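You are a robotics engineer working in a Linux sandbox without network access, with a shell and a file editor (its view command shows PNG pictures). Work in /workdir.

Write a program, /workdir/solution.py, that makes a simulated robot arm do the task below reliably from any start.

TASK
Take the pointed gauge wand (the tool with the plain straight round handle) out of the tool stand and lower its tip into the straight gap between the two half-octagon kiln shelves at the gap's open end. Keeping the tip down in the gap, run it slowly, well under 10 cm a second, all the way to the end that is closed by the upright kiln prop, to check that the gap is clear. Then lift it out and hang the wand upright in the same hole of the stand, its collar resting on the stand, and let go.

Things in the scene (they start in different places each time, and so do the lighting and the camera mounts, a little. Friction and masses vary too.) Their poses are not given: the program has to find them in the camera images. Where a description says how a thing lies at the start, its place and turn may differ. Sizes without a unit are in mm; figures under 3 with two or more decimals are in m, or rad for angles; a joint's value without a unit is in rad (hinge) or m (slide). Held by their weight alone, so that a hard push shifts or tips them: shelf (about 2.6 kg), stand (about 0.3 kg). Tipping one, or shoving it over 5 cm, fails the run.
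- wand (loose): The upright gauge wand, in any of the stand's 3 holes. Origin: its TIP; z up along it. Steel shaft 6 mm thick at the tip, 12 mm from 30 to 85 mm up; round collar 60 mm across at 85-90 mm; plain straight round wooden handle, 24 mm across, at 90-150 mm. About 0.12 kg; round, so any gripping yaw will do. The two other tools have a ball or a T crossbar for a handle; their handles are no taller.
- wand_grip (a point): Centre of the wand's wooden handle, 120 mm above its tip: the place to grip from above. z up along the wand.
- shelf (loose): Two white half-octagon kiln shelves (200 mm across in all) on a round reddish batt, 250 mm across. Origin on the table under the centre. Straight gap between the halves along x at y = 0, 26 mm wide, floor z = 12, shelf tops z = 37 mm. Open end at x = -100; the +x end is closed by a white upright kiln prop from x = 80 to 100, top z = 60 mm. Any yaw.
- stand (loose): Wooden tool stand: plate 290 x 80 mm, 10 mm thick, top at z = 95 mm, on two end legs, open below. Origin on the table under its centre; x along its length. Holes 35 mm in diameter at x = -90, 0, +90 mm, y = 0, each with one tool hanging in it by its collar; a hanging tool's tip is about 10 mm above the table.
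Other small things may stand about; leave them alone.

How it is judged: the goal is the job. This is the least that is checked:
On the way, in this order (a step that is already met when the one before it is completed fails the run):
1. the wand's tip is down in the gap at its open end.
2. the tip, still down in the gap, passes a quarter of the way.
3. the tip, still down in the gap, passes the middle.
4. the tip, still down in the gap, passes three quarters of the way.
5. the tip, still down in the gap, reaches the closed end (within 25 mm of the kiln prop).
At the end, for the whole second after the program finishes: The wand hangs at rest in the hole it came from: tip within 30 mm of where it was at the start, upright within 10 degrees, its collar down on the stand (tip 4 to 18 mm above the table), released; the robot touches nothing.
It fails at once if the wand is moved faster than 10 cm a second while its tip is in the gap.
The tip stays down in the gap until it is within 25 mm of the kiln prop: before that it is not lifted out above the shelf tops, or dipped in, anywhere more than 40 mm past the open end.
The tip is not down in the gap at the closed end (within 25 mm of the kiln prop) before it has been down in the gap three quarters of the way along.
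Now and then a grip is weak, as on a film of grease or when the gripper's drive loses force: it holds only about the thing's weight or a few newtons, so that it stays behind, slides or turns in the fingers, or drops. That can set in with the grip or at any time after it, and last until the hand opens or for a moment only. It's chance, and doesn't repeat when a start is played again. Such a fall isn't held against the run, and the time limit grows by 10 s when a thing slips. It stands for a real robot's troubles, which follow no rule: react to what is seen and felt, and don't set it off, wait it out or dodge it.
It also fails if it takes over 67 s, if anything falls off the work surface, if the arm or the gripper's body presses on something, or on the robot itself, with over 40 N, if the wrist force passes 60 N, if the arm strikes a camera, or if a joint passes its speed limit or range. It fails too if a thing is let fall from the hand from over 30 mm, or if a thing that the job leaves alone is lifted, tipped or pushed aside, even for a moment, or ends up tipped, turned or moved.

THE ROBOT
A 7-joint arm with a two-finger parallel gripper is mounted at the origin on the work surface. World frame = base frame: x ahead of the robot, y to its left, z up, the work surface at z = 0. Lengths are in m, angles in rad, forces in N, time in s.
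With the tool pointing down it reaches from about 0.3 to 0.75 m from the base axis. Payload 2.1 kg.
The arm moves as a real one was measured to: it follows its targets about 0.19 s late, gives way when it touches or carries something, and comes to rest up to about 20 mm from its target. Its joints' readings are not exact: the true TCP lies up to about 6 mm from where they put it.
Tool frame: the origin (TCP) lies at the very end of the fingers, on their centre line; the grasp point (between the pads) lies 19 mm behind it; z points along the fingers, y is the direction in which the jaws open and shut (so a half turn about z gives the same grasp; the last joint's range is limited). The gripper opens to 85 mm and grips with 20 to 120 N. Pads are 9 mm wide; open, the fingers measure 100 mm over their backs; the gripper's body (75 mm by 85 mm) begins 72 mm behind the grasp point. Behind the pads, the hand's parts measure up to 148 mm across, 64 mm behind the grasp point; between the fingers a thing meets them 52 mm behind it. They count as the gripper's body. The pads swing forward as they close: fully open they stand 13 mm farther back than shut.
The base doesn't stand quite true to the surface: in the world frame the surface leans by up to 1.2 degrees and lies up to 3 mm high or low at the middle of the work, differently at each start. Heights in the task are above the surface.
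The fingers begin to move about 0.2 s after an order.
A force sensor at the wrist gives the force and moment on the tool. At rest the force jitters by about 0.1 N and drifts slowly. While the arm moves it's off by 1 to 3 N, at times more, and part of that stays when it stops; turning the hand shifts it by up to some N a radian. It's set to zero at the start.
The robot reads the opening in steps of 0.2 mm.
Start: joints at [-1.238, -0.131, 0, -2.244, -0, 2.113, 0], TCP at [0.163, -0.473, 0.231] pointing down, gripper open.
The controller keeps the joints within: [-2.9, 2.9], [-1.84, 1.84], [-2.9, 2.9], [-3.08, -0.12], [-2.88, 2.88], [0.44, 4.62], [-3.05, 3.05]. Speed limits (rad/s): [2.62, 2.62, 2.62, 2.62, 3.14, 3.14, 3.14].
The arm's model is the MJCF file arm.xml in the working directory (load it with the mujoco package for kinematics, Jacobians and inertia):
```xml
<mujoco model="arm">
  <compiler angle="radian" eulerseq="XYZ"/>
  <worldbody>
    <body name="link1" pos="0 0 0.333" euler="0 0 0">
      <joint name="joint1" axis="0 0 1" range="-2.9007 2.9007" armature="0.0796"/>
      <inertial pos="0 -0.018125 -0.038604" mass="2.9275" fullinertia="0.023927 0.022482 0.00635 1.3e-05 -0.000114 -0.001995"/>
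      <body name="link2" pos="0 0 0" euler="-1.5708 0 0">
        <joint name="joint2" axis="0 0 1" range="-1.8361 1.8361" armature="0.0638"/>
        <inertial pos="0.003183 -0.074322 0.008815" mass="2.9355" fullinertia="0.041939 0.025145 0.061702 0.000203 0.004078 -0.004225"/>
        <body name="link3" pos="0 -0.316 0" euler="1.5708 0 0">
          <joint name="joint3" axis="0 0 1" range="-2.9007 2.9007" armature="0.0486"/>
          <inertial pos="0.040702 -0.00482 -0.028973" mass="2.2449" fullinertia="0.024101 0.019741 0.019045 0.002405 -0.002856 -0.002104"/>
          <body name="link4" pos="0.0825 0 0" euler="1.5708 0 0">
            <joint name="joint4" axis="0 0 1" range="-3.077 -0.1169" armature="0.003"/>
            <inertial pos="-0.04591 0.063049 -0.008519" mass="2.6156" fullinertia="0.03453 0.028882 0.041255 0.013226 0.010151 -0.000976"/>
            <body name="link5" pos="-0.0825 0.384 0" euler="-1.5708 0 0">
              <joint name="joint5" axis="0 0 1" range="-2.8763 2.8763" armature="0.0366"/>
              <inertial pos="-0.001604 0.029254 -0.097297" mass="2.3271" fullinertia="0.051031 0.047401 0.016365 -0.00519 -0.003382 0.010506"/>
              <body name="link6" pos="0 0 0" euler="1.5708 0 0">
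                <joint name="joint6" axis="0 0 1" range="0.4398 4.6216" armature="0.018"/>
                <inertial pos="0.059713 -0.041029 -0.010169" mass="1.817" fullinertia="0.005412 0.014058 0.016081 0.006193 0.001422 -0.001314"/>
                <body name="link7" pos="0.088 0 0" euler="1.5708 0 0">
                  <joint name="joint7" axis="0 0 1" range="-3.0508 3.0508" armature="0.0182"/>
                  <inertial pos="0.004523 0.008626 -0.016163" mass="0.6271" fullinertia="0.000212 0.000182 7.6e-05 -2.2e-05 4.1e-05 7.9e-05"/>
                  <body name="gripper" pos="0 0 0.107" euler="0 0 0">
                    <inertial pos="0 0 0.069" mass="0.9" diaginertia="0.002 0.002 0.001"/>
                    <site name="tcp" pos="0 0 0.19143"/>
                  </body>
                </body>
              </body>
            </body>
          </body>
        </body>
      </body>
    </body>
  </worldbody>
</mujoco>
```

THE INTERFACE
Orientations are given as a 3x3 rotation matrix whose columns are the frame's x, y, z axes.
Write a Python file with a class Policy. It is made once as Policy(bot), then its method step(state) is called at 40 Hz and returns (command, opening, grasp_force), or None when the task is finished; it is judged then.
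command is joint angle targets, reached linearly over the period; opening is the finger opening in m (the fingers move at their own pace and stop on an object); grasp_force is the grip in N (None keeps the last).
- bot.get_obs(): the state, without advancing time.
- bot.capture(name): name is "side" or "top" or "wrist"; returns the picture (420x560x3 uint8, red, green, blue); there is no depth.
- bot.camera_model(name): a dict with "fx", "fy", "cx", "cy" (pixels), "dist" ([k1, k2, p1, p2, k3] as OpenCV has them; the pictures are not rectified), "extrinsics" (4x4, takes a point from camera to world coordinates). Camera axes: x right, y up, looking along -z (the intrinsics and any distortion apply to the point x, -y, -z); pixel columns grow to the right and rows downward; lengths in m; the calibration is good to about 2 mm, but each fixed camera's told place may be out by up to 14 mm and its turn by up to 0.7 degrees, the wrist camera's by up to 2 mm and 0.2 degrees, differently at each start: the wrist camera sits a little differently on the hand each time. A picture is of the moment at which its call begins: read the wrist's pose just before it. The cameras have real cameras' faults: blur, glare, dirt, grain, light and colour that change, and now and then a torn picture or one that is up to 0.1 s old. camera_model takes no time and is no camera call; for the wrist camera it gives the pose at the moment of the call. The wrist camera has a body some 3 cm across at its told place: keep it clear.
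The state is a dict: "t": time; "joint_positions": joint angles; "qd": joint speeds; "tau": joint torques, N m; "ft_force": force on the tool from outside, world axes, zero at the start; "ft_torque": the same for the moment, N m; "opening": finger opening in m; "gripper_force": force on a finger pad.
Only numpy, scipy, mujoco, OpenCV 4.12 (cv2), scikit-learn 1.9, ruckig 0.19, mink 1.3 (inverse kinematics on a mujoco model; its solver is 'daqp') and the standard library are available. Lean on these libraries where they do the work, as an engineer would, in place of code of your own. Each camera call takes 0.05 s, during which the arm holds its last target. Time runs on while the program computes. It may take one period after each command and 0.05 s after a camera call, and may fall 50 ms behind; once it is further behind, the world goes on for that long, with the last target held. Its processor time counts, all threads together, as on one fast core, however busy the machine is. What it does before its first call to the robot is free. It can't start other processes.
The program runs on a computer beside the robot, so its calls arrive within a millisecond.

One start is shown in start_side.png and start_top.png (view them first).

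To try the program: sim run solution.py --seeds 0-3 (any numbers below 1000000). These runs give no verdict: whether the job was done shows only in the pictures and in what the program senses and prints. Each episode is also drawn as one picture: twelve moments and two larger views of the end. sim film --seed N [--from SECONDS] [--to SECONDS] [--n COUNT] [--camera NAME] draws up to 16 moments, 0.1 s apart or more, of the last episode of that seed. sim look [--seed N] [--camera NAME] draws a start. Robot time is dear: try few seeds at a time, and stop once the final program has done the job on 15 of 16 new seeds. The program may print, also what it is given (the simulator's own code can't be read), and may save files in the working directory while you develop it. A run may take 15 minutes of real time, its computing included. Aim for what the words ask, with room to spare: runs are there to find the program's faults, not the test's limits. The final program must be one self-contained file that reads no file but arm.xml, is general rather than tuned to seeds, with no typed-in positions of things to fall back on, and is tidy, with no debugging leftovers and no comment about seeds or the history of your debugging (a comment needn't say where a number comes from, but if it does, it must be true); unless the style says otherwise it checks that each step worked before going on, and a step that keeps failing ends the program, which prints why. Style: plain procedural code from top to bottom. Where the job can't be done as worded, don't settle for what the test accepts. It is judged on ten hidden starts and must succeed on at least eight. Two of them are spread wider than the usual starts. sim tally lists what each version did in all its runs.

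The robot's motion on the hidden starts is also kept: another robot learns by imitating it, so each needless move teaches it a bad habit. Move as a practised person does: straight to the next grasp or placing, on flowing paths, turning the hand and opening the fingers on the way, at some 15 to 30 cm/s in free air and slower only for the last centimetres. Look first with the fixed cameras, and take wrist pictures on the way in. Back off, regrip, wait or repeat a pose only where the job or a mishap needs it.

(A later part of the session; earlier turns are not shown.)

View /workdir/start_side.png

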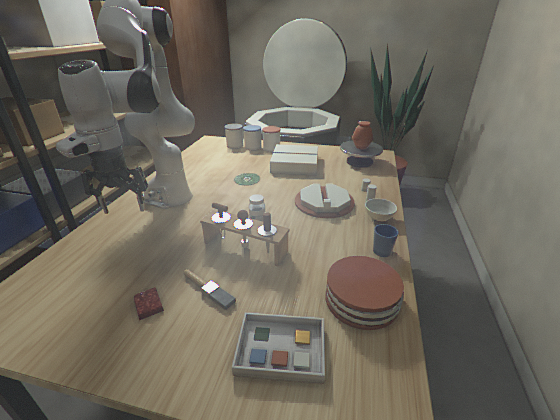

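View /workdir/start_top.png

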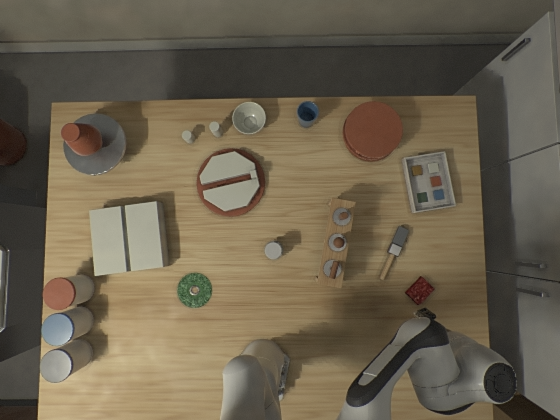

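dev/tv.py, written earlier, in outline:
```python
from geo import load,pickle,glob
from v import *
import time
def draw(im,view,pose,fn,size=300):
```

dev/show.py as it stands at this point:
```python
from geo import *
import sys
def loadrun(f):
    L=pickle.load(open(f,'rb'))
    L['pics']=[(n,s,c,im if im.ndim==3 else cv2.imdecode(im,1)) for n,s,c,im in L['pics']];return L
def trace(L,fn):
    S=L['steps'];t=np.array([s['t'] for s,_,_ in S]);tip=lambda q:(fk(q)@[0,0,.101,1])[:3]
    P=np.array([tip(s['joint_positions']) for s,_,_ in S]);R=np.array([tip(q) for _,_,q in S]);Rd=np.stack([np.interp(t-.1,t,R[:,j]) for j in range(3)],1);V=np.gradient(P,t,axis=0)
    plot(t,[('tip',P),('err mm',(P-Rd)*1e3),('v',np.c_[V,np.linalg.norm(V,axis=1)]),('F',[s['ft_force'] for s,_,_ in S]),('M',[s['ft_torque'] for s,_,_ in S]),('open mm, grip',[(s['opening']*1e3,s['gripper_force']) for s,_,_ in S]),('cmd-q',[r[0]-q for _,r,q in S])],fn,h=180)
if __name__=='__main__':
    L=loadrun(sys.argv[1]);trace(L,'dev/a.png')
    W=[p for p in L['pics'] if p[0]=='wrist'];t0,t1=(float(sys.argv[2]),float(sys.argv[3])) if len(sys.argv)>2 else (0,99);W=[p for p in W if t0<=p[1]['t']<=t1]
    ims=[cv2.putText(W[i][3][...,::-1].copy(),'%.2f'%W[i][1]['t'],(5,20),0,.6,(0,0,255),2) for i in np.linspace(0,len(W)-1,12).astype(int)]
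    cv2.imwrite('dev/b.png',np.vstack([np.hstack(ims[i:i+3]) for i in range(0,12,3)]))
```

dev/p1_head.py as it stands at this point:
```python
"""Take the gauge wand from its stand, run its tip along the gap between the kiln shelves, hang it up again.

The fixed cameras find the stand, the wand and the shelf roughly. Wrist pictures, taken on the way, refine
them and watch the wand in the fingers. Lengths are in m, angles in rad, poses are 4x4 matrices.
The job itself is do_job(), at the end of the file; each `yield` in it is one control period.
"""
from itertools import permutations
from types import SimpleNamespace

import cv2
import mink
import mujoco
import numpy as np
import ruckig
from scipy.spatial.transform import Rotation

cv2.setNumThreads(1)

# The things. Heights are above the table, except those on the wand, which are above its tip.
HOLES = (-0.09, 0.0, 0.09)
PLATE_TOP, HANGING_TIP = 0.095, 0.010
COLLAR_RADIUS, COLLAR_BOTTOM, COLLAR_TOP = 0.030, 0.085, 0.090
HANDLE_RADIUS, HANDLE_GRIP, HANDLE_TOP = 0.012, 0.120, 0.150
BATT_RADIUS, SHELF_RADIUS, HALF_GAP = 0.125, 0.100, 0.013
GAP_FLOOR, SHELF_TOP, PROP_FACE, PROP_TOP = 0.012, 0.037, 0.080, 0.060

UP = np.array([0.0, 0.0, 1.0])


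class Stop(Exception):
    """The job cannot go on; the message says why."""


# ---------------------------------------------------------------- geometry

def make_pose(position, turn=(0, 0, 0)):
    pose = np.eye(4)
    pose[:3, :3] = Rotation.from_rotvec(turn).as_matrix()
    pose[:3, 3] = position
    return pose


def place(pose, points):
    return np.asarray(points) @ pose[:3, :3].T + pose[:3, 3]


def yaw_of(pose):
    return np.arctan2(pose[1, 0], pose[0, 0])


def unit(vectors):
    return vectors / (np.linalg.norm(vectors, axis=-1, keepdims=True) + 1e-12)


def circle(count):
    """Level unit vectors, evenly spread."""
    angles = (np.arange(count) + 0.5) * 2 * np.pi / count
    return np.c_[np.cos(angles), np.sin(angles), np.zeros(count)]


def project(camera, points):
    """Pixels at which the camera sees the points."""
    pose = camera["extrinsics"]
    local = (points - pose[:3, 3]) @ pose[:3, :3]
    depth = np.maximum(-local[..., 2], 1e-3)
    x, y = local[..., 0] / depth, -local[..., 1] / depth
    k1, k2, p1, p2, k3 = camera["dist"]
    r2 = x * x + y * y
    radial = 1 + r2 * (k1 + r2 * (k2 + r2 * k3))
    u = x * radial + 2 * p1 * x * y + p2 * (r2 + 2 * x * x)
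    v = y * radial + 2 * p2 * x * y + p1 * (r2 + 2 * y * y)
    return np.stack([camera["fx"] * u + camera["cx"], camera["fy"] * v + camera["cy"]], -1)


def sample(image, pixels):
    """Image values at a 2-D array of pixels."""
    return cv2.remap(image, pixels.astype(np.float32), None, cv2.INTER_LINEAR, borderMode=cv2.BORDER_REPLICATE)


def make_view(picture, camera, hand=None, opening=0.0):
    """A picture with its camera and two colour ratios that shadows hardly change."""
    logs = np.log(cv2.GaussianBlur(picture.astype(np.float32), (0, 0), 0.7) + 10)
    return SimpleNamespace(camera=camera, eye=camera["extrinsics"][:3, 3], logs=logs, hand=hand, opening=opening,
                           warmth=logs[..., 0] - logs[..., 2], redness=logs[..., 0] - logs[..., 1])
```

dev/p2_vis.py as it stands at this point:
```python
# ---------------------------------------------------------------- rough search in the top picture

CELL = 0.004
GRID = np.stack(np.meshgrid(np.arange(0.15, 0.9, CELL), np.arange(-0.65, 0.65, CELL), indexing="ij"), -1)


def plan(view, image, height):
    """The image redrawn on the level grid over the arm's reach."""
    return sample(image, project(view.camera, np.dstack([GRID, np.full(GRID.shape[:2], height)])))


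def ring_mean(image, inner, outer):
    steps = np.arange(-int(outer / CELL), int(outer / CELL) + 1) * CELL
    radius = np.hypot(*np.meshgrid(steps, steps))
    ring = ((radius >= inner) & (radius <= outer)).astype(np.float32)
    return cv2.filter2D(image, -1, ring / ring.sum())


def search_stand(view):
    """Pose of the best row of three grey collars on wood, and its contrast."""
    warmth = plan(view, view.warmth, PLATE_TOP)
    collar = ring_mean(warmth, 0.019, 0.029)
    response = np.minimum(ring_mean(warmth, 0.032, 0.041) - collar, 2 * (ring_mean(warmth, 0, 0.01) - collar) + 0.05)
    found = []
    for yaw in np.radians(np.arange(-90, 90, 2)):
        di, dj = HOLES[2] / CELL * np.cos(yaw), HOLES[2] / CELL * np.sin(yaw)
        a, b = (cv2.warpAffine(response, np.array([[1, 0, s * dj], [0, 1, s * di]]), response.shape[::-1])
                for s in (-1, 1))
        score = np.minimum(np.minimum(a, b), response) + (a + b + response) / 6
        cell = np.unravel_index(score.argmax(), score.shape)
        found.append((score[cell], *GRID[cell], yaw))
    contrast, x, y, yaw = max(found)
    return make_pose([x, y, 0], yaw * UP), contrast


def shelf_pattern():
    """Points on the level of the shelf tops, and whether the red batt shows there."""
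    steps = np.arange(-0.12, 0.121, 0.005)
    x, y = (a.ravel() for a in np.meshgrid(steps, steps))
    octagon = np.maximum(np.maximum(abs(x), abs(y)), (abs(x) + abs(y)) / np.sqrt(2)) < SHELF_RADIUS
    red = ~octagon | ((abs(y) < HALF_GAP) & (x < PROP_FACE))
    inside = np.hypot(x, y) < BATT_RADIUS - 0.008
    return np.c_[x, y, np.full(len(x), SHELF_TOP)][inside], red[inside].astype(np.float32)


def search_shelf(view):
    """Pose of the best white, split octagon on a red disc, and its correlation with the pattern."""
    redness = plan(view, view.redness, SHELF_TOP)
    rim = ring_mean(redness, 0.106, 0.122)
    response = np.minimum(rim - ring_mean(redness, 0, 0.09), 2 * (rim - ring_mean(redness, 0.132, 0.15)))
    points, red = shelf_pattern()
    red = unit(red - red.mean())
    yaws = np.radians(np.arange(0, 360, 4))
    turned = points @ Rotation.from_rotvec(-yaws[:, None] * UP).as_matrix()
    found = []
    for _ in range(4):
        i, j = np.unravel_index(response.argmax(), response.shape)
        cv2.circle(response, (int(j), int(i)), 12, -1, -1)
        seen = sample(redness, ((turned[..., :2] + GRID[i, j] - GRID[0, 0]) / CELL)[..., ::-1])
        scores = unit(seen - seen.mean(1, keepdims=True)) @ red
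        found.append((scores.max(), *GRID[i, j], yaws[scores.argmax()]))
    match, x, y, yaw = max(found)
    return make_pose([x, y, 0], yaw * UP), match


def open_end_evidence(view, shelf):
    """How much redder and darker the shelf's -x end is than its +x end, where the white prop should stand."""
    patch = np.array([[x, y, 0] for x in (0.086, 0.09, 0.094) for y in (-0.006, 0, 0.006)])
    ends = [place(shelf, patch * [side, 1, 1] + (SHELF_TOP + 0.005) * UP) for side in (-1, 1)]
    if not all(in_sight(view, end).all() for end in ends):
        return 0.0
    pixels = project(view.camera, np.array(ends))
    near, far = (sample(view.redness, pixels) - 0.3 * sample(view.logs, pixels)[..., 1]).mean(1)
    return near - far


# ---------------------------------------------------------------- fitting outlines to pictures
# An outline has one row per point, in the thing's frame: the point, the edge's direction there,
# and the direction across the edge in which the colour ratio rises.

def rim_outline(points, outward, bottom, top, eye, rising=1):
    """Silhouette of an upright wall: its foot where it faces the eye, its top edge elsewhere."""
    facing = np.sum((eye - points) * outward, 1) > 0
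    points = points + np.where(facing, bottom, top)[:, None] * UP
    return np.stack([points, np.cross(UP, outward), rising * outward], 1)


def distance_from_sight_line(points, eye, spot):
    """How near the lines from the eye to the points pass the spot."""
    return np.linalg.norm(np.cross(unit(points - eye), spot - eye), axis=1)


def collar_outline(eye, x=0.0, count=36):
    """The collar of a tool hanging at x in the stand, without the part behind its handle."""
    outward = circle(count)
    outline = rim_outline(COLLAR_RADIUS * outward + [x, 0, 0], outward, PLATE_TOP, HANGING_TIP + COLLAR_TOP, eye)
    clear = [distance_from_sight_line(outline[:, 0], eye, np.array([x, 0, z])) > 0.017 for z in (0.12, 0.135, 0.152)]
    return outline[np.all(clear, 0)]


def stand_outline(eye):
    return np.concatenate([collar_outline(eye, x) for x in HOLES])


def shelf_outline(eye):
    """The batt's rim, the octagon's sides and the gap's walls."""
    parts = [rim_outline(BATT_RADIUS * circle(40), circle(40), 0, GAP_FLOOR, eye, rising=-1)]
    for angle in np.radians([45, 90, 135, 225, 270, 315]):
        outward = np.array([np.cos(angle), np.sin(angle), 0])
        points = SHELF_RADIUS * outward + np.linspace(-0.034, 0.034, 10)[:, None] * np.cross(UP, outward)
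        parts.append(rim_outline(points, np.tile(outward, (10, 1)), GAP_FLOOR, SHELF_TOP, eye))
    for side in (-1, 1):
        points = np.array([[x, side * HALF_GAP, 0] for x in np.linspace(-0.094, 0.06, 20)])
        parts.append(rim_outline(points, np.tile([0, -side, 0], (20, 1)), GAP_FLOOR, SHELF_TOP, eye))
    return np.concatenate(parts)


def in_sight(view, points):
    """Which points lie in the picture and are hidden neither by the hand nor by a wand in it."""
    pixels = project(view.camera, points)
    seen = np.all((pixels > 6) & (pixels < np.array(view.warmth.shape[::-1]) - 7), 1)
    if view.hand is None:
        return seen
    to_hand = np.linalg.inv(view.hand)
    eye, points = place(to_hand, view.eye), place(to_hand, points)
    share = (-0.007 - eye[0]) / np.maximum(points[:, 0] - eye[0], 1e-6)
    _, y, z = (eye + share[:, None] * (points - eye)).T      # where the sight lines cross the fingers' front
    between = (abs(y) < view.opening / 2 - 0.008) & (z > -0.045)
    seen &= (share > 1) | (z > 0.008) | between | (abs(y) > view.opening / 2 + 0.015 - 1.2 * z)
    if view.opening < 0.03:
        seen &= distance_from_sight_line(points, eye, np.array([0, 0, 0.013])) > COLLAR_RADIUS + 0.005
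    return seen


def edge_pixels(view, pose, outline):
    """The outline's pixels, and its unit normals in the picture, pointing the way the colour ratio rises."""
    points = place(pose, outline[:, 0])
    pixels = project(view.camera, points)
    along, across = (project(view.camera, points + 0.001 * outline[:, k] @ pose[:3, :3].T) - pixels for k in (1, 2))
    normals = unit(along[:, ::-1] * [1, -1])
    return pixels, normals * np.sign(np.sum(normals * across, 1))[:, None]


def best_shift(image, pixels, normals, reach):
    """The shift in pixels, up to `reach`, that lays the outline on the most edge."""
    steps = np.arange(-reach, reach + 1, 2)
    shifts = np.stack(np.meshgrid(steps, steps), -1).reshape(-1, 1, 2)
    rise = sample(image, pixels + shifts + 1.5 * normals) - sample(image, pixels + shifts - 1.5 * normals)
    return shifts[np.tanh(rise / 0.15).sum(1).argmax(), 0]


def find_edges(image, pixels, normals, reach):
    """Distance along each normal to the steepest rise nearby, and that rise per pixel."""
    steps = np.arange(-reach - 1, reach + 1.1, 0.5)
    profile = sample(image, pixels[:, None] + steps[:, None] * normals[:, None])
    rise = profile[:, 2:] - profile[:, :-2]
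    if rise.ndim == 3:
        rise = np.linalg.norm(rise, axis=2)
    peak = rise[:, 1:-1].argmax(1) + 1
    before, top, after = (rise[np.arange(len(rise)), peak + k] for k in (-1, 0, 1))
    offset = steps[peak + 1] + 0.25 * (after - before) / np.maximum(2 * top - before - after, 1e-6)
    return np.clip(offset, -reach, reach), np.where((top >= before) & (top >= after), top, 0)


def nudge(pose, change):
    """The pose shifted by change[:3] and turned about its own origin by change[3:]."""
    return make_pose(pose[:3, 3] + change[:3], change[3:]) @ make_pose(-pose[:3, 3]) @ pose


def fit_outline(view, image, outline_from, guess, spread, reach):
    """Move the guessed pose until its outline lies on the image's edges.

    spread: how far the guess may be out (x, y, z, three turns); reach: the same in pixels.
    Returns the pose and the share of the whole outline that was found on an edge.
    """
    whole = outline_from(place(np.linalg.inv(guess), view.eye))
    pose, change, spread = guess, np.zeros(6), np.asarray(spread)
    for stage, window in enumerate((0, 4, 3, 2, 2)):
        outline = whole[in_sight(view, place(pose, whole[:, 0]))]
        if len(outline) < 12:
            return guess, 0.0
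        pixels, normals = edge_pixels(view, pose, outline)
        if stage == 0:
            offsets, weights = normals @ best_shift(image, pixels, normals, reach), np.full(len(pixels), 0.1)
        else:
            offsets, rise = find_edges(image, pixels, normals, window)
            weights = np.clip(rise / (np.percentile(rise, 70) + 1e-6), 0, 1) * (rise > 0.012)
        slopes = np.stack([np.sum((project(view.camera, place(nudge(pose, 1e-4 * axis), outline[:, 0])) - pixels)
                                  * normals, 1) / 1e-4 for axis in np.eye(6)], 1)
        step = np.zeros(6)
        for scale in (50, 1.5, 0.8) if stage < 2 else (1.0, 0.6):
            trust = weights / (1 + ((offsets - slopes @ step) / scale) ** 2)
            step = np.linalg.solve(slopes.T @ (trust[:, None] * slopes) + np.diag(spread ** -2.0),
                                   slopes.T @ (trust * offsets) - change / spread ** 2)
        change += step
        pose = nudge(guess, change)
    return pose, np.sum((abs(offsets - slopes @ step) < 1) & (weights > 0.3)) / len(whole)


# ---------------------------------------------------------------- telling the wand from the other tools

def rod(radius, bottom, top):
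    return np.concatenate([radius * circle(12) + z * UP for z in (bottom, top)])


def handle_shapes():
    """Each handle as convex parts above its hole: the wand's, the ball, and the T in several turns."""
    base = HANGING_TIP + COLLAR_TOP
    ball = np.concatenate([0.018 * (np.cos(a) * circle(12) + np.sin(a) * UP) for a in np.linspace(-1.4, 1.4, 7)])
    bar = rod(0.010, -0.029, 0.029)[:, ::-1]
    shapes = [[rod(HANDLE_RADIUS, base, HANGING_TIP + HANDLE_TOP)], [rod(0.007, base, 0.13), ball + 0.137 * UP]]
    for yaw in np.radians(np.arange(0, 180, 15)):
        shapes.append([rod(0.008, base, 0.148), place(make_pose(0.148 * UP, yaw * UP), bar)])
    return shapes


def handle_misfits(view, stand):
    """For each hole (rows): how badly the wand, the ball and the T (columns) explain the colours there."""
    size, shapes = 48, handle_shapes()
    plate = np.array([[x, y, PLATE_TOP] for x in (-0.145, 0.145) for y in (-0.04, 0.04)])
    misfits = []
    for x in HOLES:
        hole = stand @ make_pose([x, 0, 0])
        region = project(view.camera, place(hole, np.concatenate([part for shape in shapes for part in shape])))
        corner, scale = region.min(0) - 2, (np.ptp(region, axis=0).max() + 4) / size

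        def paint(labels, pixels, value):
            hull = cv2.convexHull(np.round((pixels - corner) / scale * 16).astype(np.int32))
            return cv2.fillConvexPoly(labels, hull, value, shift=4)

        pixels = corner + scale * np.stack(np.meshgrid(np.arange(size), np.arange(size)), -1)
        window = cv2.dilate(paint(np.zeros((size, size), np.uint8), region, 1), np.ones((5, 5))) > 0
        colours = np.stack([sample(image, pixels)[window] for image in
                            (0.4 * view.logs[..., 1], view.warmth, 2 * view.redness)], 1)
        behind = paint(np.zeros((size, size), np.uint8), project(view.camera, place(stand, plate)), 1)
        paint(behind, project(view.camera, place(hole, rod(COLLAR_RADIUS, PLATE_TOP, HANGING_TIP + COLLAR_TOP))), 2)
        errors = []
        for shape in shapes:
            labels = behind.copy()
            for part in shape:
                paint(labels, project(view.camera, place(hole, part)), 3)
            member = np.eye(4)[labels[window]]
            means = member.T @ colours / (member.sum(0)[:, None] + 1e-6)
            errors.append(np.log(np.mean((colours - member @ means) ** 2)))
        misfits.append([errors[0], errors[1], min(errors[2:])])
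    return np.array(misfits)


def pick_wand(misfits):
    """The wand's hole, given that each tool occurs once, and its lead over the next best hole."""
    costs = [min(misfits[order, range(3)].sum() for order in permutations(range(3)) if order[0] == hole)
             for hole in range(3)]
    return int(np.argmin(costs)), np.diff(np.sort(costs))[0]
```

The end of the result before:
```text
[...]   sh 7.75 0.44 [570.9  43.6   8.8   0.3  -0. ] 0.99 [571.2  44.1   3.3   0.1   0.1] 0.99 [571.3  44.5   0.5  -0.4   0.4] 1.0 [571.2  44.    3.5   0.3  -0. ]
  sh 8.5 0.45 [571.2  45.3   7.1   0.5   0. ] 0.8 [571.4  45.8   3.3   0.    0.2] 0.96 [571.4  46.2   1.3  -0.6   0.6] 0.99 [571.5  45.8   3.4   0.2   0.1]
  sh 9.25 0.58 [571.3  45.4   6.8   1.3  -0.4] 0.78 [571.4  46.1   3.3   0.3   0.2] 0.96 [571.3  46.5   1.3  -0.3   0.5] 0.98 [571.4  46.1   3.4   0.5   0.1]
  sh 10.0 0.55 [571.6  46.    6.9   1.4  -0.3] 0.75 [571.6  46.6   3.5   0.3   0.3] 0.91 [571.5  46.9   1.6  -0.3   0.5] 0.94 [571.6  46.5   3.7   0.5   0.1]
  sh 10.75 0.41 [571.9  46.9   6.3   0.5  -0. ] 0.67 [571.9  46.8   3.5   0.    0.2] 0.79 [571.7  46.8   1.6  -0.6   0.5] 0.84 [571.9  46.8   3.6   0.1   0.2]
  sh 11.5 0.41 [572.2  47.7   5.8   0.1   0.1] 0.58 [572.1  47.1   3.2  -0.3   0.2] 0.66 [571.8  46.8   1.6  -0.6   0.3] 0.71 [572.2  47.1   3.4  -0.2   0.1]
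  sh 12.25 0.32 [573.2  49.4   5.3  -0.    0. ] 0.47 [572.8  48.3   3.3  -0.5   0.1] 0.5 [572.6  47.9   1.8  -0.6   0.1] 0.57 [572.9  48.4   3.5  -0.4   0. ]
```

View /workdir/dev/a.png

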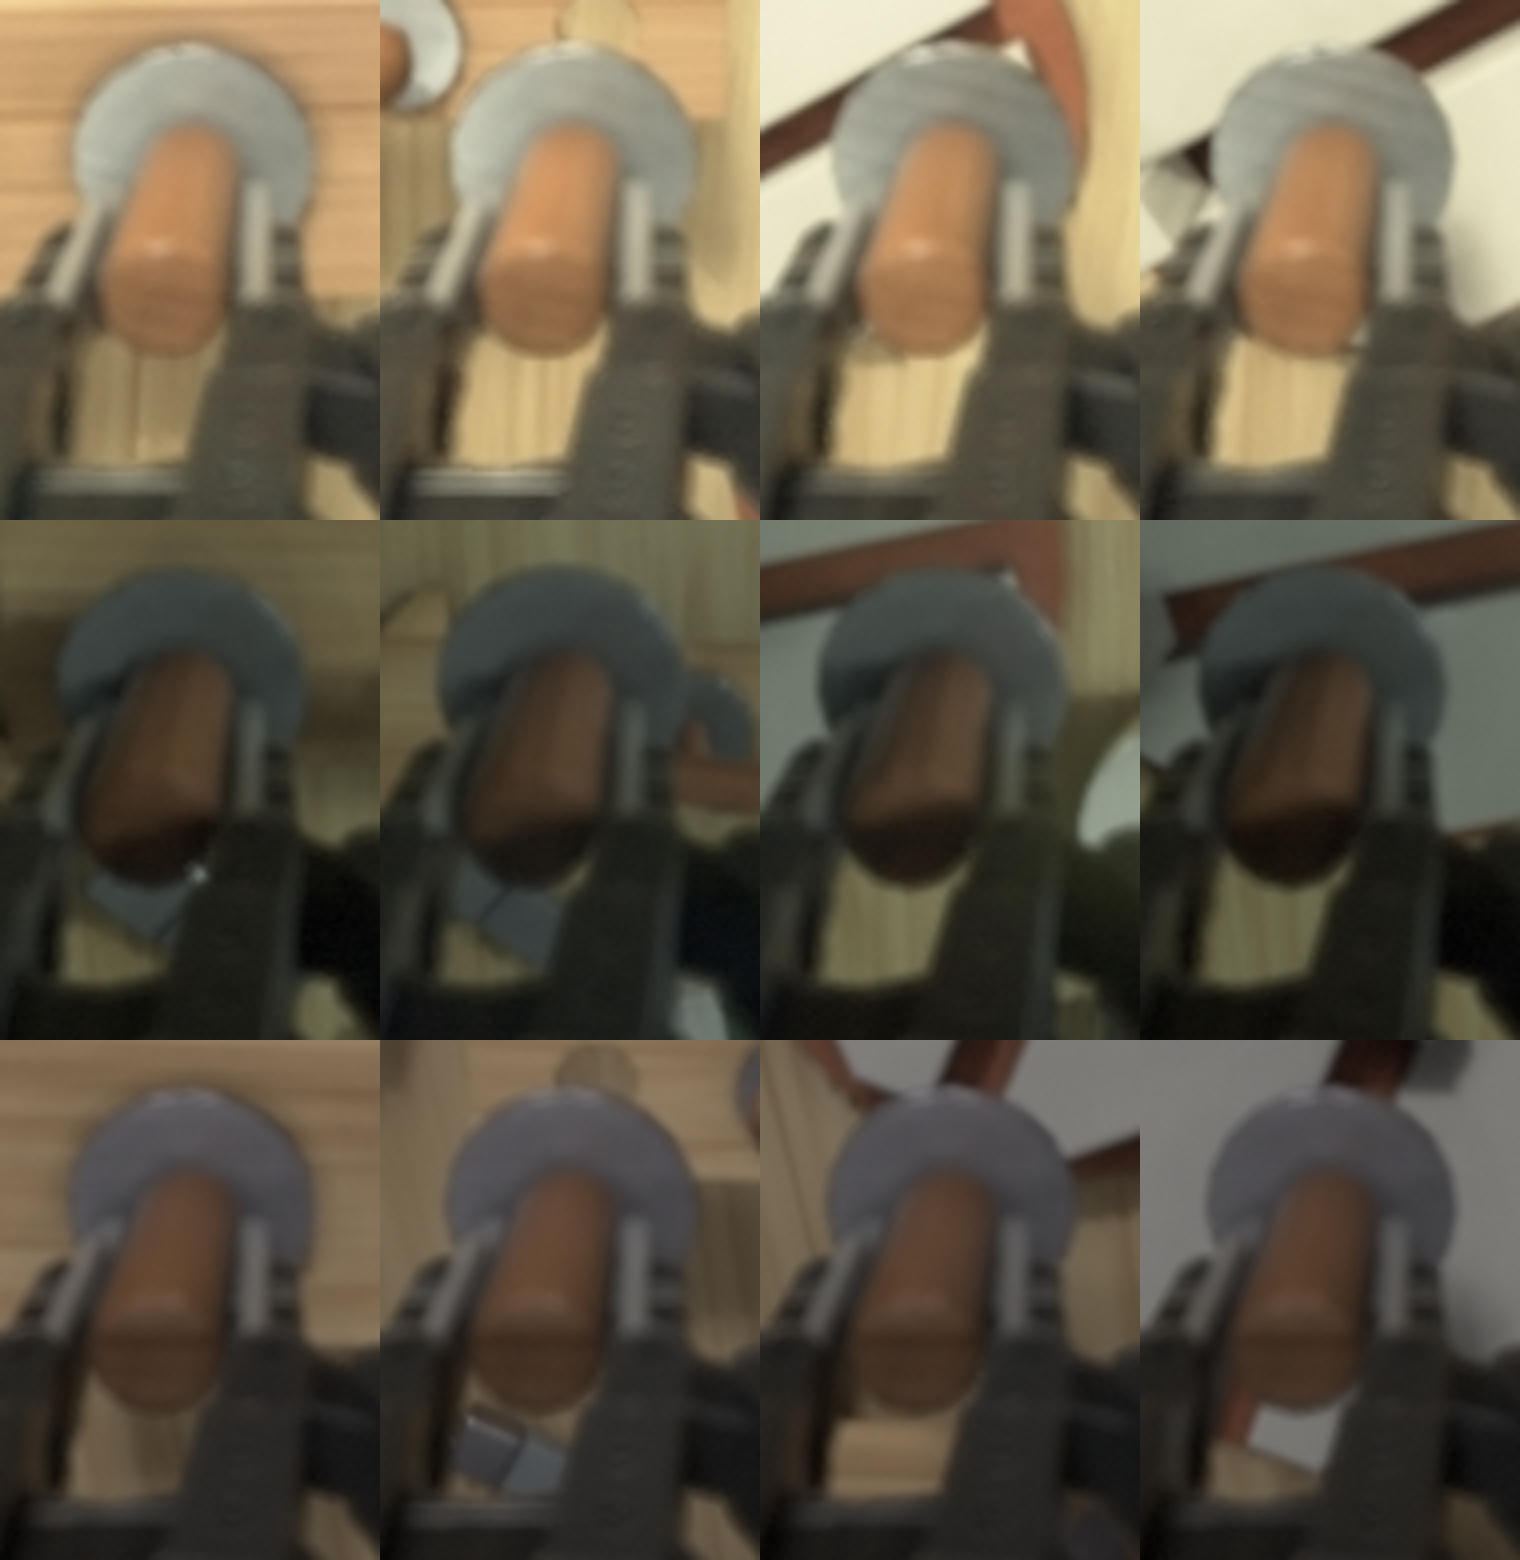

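```bash
cd /workdir; python - <<'E'
import re
s=open('dev/p1_head.py').read()
a=s.index('def make_view')
s=s[:a]+'''def make_view(picture, camera, hand=None, opening=0.0):
    """A picture with its camera, two colour ratios that shadows hardly change, and its darkness in linear light."""
    red, green, blue = cv2.split(cv2.GaussianBlur(picture.astype(np.float32), (0, 0), 0.7))
    logs = [cv2.log(colour + 10) for colour in (red, green, blue)]
    return SimpleNamespace(camera=camera, eye=camera["extrinsics"][:3, 3], hand=hand, opening=opening,
                           logs=cv2.merge(logs), warmth=logs[0] - logs[2], redness=logs[0] - logs[1],
                           darkness=-0.3 * cv2.pow(green / (green.mean() + 1), 2.2))


'''
open('dev/p1_head.py','w').write(s)

s=open('dev/p2_vis.py').read()
s=s.replace("# and the direction across the edge in which the colour ratio rises.","# and the direction across the edge in which the image's value rises.").replace("pointing the way the colour ratio rises","pointing the way the image's value rises")
s=s.replace("eye, rising=1):","eye):").replace("rising * outward","outward")
a=s.index('def shelf_outline');b=s.index('def in_sight')
s=s[:a]+'''def shelf_outline(eye):
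    """The upper edges of the octagon's sides and of the gap's walls."""
    parts = []
    for angle in np.radians([45, 90, 135, 225, 270, 315]):
        outward = np.array([np.cos(angle), np.sin(angle), 0])
        points = SHELF_RADIUS * outward + np.linspace(-0.034, 0.034, 10)[:, None] * np.cross(UP, outward)
        parts.append(rim_outline(points, np.tile(outward, (10, 1)), SHELF_TOP, SHELF_TOP, eye))
    for side in (-1, 1):
        points = np.array([[x, side * HALF_GAP, 0] for x in np.linspace(-0.094, 0.06, 20)])
        parts.append(rim_outline(points, np.tile([0, -side, 0], (20, 1)), SHELF_TOP, SHELF_TOP, eye))
    return np.concatenate(parts)


'''+s[b:]
a=s.index('def fit_outline');b=s.index('# ---------------------------------------------------------------- telling')
s=s[:a]+'''def fit_outline(view, image, whole, guess, doubt, reach, visible=in_sight):
    """Move the guessed pose until the outline lies on the image's edges, looking up to `reach` pixels away.

    `doubt` is the guess's covariance (three shifts, three turns). Returns the change of pose, its
    covariance, and the share of the whole outline that was found on an edge.
    """
    pose, change, prior = guess, np.zeros(6), np.linalg.inv(doubt)
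    for window in (0, 4, 3, 2, 2) if reach else (3, 2, 2):
        outline = whole[visible(view, place(pose, whole[:, 0]))]
        if len(outline) < 12:
            return np.zeros(6), doubt, 0.0
        pixels, normals = edge_pixels(view, pose, outline)
        if window == 0:
            offsets, weights = normals @ best_shift(image, pixels, normals, reach), np.ones(len(pixels))
        else:
            offsets, rise = find_edges(image, pixels, normals, window)
            weights = np.clip(rise / (np.percentile(rise, 70) + 1e-6), 0, 1) * (rise > 0.012)
        points = place(pose, outline[:, 0])
        pull = np.stack([np.sum((project(view.camera, points + 1e-4 * axis) - pixels) * normals, 1) / 1e-4
                         for axis in np.eye(3)], 1)
        slopes = np.c_[pull, np.cross(points - pose[:3, 3], pull)]
        step = np.zeros(6)
        for scale in {0: (50,), 4: (50, 1.5, 0.8)}.get(window, (1.5, 0.7)):
            trust = weights / (1 + ((offsets - slopes @ step) / scale) ** 2)
            certainty = slopes.T @ (trust[:, None] * slopes) + prior
            step = np.linalg.solve(certainty, slopes.T @ (trust * offsets) - prior @ change)
        change += step
        pose = nudge(guess, change)
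    return change, np.linalg.inv(certainty), np.sum((abs(offsets - slopes @ step) < 1) & (weights > 0.3)) / len(whole)


def variances(*spreads):
    return np.diag(np.square(spreads))


def make_track(pose, outline_from, image, doubt):
    """A thing's pose as known so far; `image` names the image of a view in which its edges show."""
    return SimpleNamespace(pose=pose, outline_from=outline_from, image=image, doubt=doubt, sightings=0)


def fit_track(view, track, doubt, reach):
    outline = track.outline_from(place(np.linalg.inv(track.pose), view.eye))
    return fit_outline(view, getattr(view, track.image), outline, track.pose, doubt, reach)


def update_track(track, view, velocity, least_share):
    """Kalman update from a wrist picture; returns the pose as it appears in that picture, or None.

    A picture may be old, so it says little about the place along the direction in which the hand moves.
    """
    doubt = track.doubt + variances(0.0007, 0.0007, 0.0004, 0.001, 0.001, 0.002)
    apparent = doubt + variances(0.0007, 0.0007, 0.001, 0.005, 0.005, 0.004)
    apparent[:3, :3] += 0.04 ** 2 * np.outer(velocity, velocity)
    reach = 4 + 2 * int(min(1000 * np.sqrt(np.trace(apparent[:3, :3])), 12))
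    change, left, share = fit_track(view, track, apparent, reach)
    if share < least_share:
        return None
    seen, gain = nudge(track.pose, change), doubt @ np.linalg.inv(apparent)
    track.pose, track.doubt = nudge(track.pose, gain @ change), doubt - gain @ (apparent - left) @ gain.T
    track.sightings += 1
    return seen


# ---------------------------------------------------------------- the wand in the fingers
# Here the wand's frame has its origin at the handle's centre, and poses are in the hand's frame.

def held_outline(eye):
    """The collar's near rim, the handle's foot and the far rim of its top."""
    outward = circle(48)
    towards = outward @ unit(eye * [1, 1, 0])
    return np.concatenate([rim_outline(radius * outward, outward, bottom - HANDLE_GRIP, top - HANDLE_GRIP, eye)[shown]
                           for radius, bottom, top, shown in (
                               (COLLAR_RADIUS, COLLAR_BOTTOM, COLLAR_TOP, towards > -0.15),
                               (HANDLE_RADIUS, COLLAR_TOP, COLLAR_TOP, towards > 0.5),
                               (HANDLE_RADIUS, HANDLE_TOP, HANDLE_TOP, towards < -0.7))])


def slipped_pose(held, slide, turn):
    """The wand after it has slid along itself and turned about the jaws' axis."""
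    return nudge(held, np.array([0, 0, 0, 0, turn, 0])) @ make_pose(-slide * UP)


def in_hand_frame(view):
    camera = dict(view.camera, extrinsics=np.linalg.inv(view.hand) @ view.camera["extrinsics"])
    return SimpleNamespace(camera=camera, eye=camera["extrinsics"][:3, 3], logs=view.logs, warmth=view.warmth)


def fit_held(view, guess, doubt):
    outline = held_outline(place(np.linalg.inv(guess), view.eye))
    change, _, share = fit_outline(view, view.logs, outline, guess, doubt, 0,
                                   lambda _, points: np.ones(len(points), bool))
    return nudge(guess, change), share


def measure_slip(view, held, last):
    """How far the wand has slid and turned since it was gripped at `held`; None if it isn't seen."""
    outline = held_outline(place(np.linalg.inv(held), view.eye))
    slides, turns = np.arange(-0.009, 0.0451, 0.0015), np.radians(np.arange(-30, 30.1, 1.5))
    rotations = Rotation.from_rotvec(turns[:, None] * [0, 1, 0]).as_matrix() @ held[:3, :3]
    sides = []
    for across in (-0.0013, 0.0013):
        points = outline[:, 0] + across * outline[:, 2] - slides[:, None, None] * UP
        points = points.reshape(-1, 3) @ rotations.transpose(0, 2, 1) + held[:3, 3]
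        sides.append(sample(view.logs, project(view.camera, points)).reshape(len(turns), len(slides), -1, 3))
    step = sides[0] - sides[1]
    foot = np.isclose(outline[:, 0, 2], COLLAR_TOP - HANDLE_GRIP) & (np.hypot(*outline[:, 0, :2].T) < 0.02)
    contrast = np.where(foot, 1.5 * (step[..., 0] - step[..., 2]), np.linalg.norm(step, axis=-1))
    scores = np.tanh(contrast / 0.3).mean(-1)
    scores -= 0.05 * np.tanh(np.hypot((slides - last[0]) / 0.01, (turns[:, None] - last[1]) / 0.1))
    i, j = np.unravel_index(scores.argmax(), scores.shape)
    pose, share = fit_held(view, slipped_pose(held, slides[j], turns[i]),
                           variances(0.0004, 0.0004, 0.003, 0.003, 0.04, 0.001))
    if share < 0.45 or contrast[i, j, foot].mean() < 0.05:
        return None
    turn = Rotation.from_matrix(pose[:3, :3] @ held[:3, :3].T).as_rotvec()[1]
    return np.array([(held[:3, 3] - pose[:3, 3]) @ pose[:3, 2], turn])


'''+s[b:]
open('dev/p2_vis.py','w').write(s)
E
cat dev/p1_head.py dev/p2_vis.py > dev/v.py; cat > dev/th.py <<'E'
from tv import *
from show import loadrun,fk
A=[]
for f in sorted(glob.glob('data/run_221*.pkl')):
    L=loadrun(f);I=L['info'];print(f);held=None;D=variances(.012,.012,.006,.012,.012,.04)
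    st=make_track(I['st'],stand_outline,'warmth',D);sh=make_track(I['sh'],shelf_outline,'darkness',D)
    for i,(n,s,cam,im) in enumerate(L['pics'][2:]):
        t=time.process_time()
        v=make_view(im,cam,fk(s['joint_positions']),s['opening']);vel=(fk(s['joint_positions']+1e-3*s['qd'])[:3,3]-v.hand[:3,3])*1e3
        g=lambda p:np.r_[p[:3,3]*1e3,np.degrees([p[0,2],p[1,2],yaw_of(p)])].round(1)
        if s['t']<4.5:
            r=update_track(st,v,vel,.5);print('  st',round(s['t'],2),r is not None,g(st.pose));continue
        h=in_hand_frame(v)
        if held is None:
            g0=np.linalg.inv(v.hand)@st.pose@make_pose([HOLES[I['hole']],0,.13]);held,q=fit_held(h,g0,variances(.002,.002,.002,.003,.003,.001));print(g(g0),g(held),q)
            A.append(draw(im,SimpleNamespace(**vars(h),hand=None),held,held_outline,400))
        r=update_track(sh,v,vel,.35);m=measure_slip(h,held,(0,0))
        if i%2: print('  sh',round(s['t'],2),r is not None,g(sh.pose),m if m is None else (m*[1e3,57.3]).round(1),round(time.process_time()-t,3))
grid(A,3,'dev/a.png')
E
OMP_NUM_THREADS=1 python dev/th.py
```

View /workdir/dev/a.png

```text
data/run_22155805.pkl
  st 0.22 False [ 529.2 -161.3    0.    -0.    -0.     5.3]
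  st 0.47 False [ 529.2 -161.3    0.    -0.    -0.     5.3]
  st 0.72 False [ 529.2 -161.3    0.    -0.    -0.     5.3]
  st 0.97 False [ 529.2 -161.3    0.    -0.    -0.     5.3]
  st 1.24 False [ 529.2 -161.3    0.    -0.    -0.     5.3]
  st 1.49 False [ 529.2 -161.3    0.    -0.    -0.     5.3]
  st 1.74 False [ 529.2 -161.3    0.    -0.    -0.     5.3]
  st 1.99 True [ 525.4 -165.7    7.4    0.3    0.1    5.8]
  st 2.27 True [ 524.6 -166.4    7.2    0.2    0.1    5.8]
  st 2.52 True [ 524.1 -166.7    7.     0.2    0.     5.8]
  st 2.77 False [ 524.1 -166.7    7.     0.2    0.     5.8]
  st 3.02 True [ 522.7 -167.7    7.3    0.4    0.     5.8]
  st 3.27 True [ 523.  -167.2    7.5    0.5    0.     5.8]
  st 3.52 False [ 523.  -167.2    7.5    0.5    0.     5.8]
  st 3.77 False [ 523.  -167.2    7.5    0.5    0.     5.8]
  st 4.02 False [ 523.  -167.2    7.5    0.5    0.     5.8]
  st 4.27 False [ 523.  -167.2    7.5    0.5    0.     5.8]
[ -0.6  -0.2 -18.2   0.   -0.5 -90.7] [  0.2  -0.9 -14.   -0.   -0.5 -90.7] 0.7962962962962963
  sh 4.52 False [ 577.2  201.1    0.    -0.     0.  -146.3] [-0.1  1. ] 0.095
  sh 5.02 False [ 577.2  201.1    0.    -0.     0.  -146.3] [0.8 0.5] 0.072
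  sh 5.52 False [ 577.2  201.1    0.    -0.     0.  -146.3] [0.7 0. ] 0.07
  sh 6.02 False [ 577.2  201.1    0.    -0.     0.  -146.3] [ 1.3 -0.4] 0.084
  sh 6.52 False [ 577.2  201.1    0.    -0.     0.  -146.3] [ 1.4 -0.8] 0.105
  sh 7.02 True [ 570.5  195.2    5.8   -0.1   -0.2 -145.4] [ 1.2 -2. ] 0.105
  sh 7.52 True [ 571.8  195.1    7.1   -0.5   -0.3 -145.5] [ 2.2 -1.6] 0.11
  sh 8.02 True [ 572.1  194.8    7.7   -0.4   -0.1 -145.4] [ 1.2 -0.5] 0.148
  sh 8.52 True [ 573.   191.6    8.    -0.2    0.1 -145.4] [ 2.4 -2.7] 0.115
  sh 9.02 True [ 573.8  192.5    8.2    0.     0.2 -145.4] [ 2.1 -3. ] 0.08
  sh 9.52 True [ 573.9  193.4    8.9    0.4    0.4 -145.4] [2.2 0.3] 0.09
  sh 10.02 True [ 574.   193.9    9.1    0.7    0.6 -145.4] [1.8 0.8] 0.128
  sh 10.52 True [ 574.1  194.2    9.5    1.1    0.8 -145.4] [1.9 0.7] 0.112
  sh 11.02 True [ 573.6  193.9    9.5    1.3    0.9 -145.4] [ 2.3 -0.2] 0.13
  sh 11.52 True [ 572.6  193.2    8.9    1.5    0.8 -145.4] [ 2.5 -0.8] 0.123
  sh 12.02 True [ 571.8  192.6    8.4    1.6    0.8 -145.4] [ 2.2 -0.2] 0.108
  sh 12.52 True [ 571.4  192.2    8.4    1.4    0.8 -145.4] [ 2.5 -0.4] 0.107
  sh 13.02 True [ 571.5  192.1    8.6    1.2    0.8 -145.3] [ 0.8 -0.8] 0.108
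  sh 13.52 True [ 571.5  192.2    8.6    1.     0.9 -145.2] [ 1.6 -0.7] 0.097
  sh 14.02 True [ 571.5  192.3    8.6    0.8    1.  -145.2] [ 1.7 -0.8] 0.11
  sh 14.52 True [ 571.5  192.6    8.5    0.7    1.  -145.2] [ 1.9 -1.1] 0.107
data/run_22156863.pkl
  st 0.23 True [ 524.8 -337.    -4.     0.9    0.1   -0.6]
  st 0.5 True [ 523.9 -337.2   -3.5    1.1    0.4   -0.4]
  st 0.75 True [ 523.1 -337.7   -2.7    1.3    0.6   -0.2]
  st 1.0 True [ 523.4 -340.4   -2.1    1.4    0.6   -0.4]
  st 1.25 True [ 523.7 -340.6   -1.9    1.3    0.6   -1. ]
  st 1.5 True [ 524.  -340.9   -1.5    1.2    0.5   -1.2]
  st 1.75 True [ 523.9 -341.1   -1.2    1.2    0.5   -1.4]
  st 2.0 True [ 522.9 -341.7   -0.7    1.2    0.4   -1.5]
  st 2.25 True [ 522.1 -342.4   -0.4    1.2    0.4   -1.6]
  st 2.5 True [ 522.5 -341.9   -0.3    1.1    0.4   -1.6]
  st 2.75 True [ 522.7 -341.5   -0.3    1.1    0.3   -1.6]
  st 3.0 True [ 523.  -341.1   -0.2    1.1    0.2   -1.6]
  st 3.25 True [ 523.2 -340.7   -0.2    1.1    0.1   -1.6]
  st 3.5 True [ 523.2 -340.3   -0.1    1.1    0.    -1.6]
  st 3.75 False [ 523.2 -340.3   -0.1    1.1    0.    -1.6]
  st 4.0 False [ 523.2 -340.3   -0.1    1.1    0.    -1.6]
  st 4.25 False [ 523.2 -340.3   -0.1    1.1    0.    -1.6]
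[ -1.4  -0.7 -18.2   0.1  -1.2 -90.3] [ -1.6   0.7 -17.5   0.   -1.2 -90.3] 0.5714285714285714
  sh 4.5 False [ 650.3   92.3   -0.     0.     0.  -169.8] [-1.4  2.4] 0.094
  sh 5.0 False [ 650.3   92.3   -0.     0.     0.  -169.8] [-1.4  2.7] 0.067
  sh 5.5 False [ 650.3   92.3   -0.     0.     0.  -169.8] [-0.2  0.4] 0.069
  sh 6.0 False [ 650.3   92.3   -0.     0.     0.  -169.8] [-0.1  0.3] 0.073
  sh 6.5 False [ 650.3   92.3   -0.     0.     0.  -169.8] [-1.  1.] 0.094
  sh 7.0 True [ 667.4   69.5   -3.8    0.5   -0.1 -170.1] [-0.8  1. ] 0.093
  sh 7.5 True [ 669.    70.1   -2.9    0.4    0.2 -170.1] [-0.4  1. ] 0.121
  sh 8.0 True [ 663.7   67.6   -1.9    0.6    0.5 -170.1] [-0.3  0.9] 0.086
  sh 8.5 True [ 663.1   65.7   -1.7    0.6    0.6 -170.1] [-0.5  1.2] 0.106
  sh 9.0 True [ 665.6   66.7   -1.2    0.9    0.7 -170.1] [-0.4  1.4] 0.105
  sh 9.5 True [ 666.2   67.5   -1.1    1.1    0.7 -170. ] [-0.5  1.6] 0.101
  sh 10.0 True [ 666.5   67.8   -1.     1.3    0.7 -170. ] [-0.3  1.1] 0.095
  sh 10.5 True [ 666.4   68.    -0.9    1.4    0.7 -169.9] [ 0.6 -0.6] 0.082
  sh 11.0 True [ 666.3   68.1   -0.9    1.5    0.6 -169.9] [0.3 0.3] 0.085
  sh 11.5 True [ 665.6   67.9   -0.9    1.5    0.7 -169.9] [ 0.4 -0. ] 0.102
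  sh 12.0 True [ 665.7   67.8   -1.     1.3    0.7 -169.9] [ 0.3 -0.1] 0.106
  sh 12.5 True [ 665.8   67.8   -0.8    1.2    0.9 -170. ] [ 0.2 -0. ] 0.107
  sh 13.0 True [ 665.4   67.9   -0.7    1.     1.  -170. ] [ 0.4 -0.2] 0.085
  sh 13.5 True [ 665.1   68.    -0.6    0.9    1.1 -169.9] [ 0.3 -0. ] 0.113
  sh 14.0 True [ 665.7   68.3   -0.6    0.9    1.2 -169.9] [-0.3  0.9] 0.115
  sh 14.5 True [ 666.1   68.5   -0.6    0.8    1.2 -170. ] [0.2 0.3] 0.104
data/run_22157638.pkl
  st 0.23 False [ 562.8 -193.7   -0.    -0.     0.    -8.7]
  st 0.5 False [ 562.8 -193.7   -0.    -0.     0.    -8.7]
  st 0.75 False [ 562.8 -193.7   -0.    -0.     0.    -8.7]
  st 1.0 False [ 562.8 -193.7   -0.    -0.     0.    -8.7]
  st 1.25 True [ 563.1 -188.3   -1.6   -0.2    0.    -7.9]
  st 1.5 True [ 564.7 -187.4   -1.7   -0.3    0.    -7.9]
  st 1.75 True [ 566.3 -190.    -1.7   -0.5    0.1   -8.5]
  st 2.0 True [ 565.8 -190.    -1.5   -0.6    0.2   -8.7]
  st 2.25 True [ 565.8 -190.2   -1.5   -0.7    0.1   -8.8]
  st 2.5 True [ 565.6 -190.7   -1.5   -0.8    0.1   -8.9]
  st 2.75 True [ 565.5 -190.6   -1.6   -0.8    0.1   -8.9]
  st 3.0 True [ 565.7 -190.3   -1.8   -0.9    0.1   -8.9]
  st 3.25 True [ 566.1 -189.9   -1.7   -0.9    0.1   -8.9]
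  st 3.5 True [ 566.4 -189.5   -2.2   -0.9    0.    -8.9]
  st 3.75 True [ 566.5 -189.2   -1.8   -1.    -0.    -8.9]
  st 4.0 True [ 566.5 -189.    -1.6   -1.    -0.1   -8.9]
  st 4.25 True [ 566.4 -188.9   -1.4   -1.    -0.2   -8.9]
[ -1.1   1.2 -17.7   0.4   0.8 -90. ] [ -0.8  -1.  -18.7   0.4   0.8 -90. ] 0.6481481481481481
  sh 4.5 True [569.5  47.1   1.5   0.1   0.   58.5] [-0.2  0.1] 0.122
  sh 5.0 True [569.3  47.    2.    0.4   0.   58.6] [-0.1  0.3] 0.086
  sh 5.5 True [569.3  46.3   2.3   0.6  -0.1  58.5] [ 0.8 -0.9] 0.091
  sh 6.0 True [569.7  44.6   1.2   0.1   0.1  58.4] [-3.3 -2.6] 0.09
  sh 6.5 True [570.   44.1   0.2  -0.2   0.2  58.3] [ 0.8 -0.7] 0.09
  sh 7.0 True [570.8  44.    0.4  -0.4   0.3  58.2] [ 0.2 -1.2] 0.09
  sh 7.5 True [571.2  43.9   0.4  -0.5   0.4  58.1] [ 1.  -1.3] 0.085
  sh 8.0 True [571.4  44.8   0.4  -0.8   0.5  58.1] [ 1.3 -1.1] 0.089
  sh 8.5 True [571.5  45.8   0.7  -1.    0.6  58.1] [ 0.1 -0.7] 0.094
  sh 9.0 True [571.6  46.    1.   -1.2   0.7  58.2] [-0.2 -0.8] 0.088
  sh 9.5 True [571.6  46.4   1.   -1.3   0.7  58.2] [ 0.5 -0.3] 0.089
  sh 10.0 True [571.6  46.6   1.3  -1.4   0.6  58.2] [ 0.4 -0.3] 0.092
  sh 10.5 True [571.7  46.7   1.5  -1.5   0.6  58.2] [ 0.5 -0.3] 0.099
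  sh 11.0 True [571.8  46.7   1.6  -1.5   0.6  58.2] [ 0.4 -0.3] 0.095
  sh 11.5 True [571.9  46.6   1.8  -1.6   0.6  58.2] [ 0.5 -0.1] 0.106
  sh 12.0 True [572.   46.6   1.9  -1.6   0.5  58.2] [ 0.5 -0.1] 0.089
  sh 12.5 True [572.2  46.8   2.1  -1.6   0.5  58.3] [-2.5 -1.1] 0.076
  sh 13.0 True [572.2  46.6   2.3  -1.6   0.5  58.3] [ 0.9 -0. ] 0.076
  sh 13.5 False [572.2  46.6   2.3  -1.6   0.5  58.3] [0.5 0.6] 0.074
  sh 14.0 False [572.2  46.6   2.3  -1.6   0.5  58.3] [0.5 0.7] 0.077
  sh 14.5 False [572.2  46.6   2.3  -1.6   0.5  58.3] [0.5 0.5] 0.083
  sh 15.0 False [572.2  46.6   2.3  -1.6   0.5  58.3] [0.3 0.8] 0.083
  sh 15.5 False [572.2  46.6   2.3  -1.6   0.5  58.3] [0.5 0.7] 0.082
  sh 16.0 False [572.2  46.6   2.3  -1.6   0.5  58.3] [0.5 0.6] 0.077
  sh 16.5 False [572.2  46.6   2.3  -1.6   0.5  58.3] [0.7 0.4] 0.082
```

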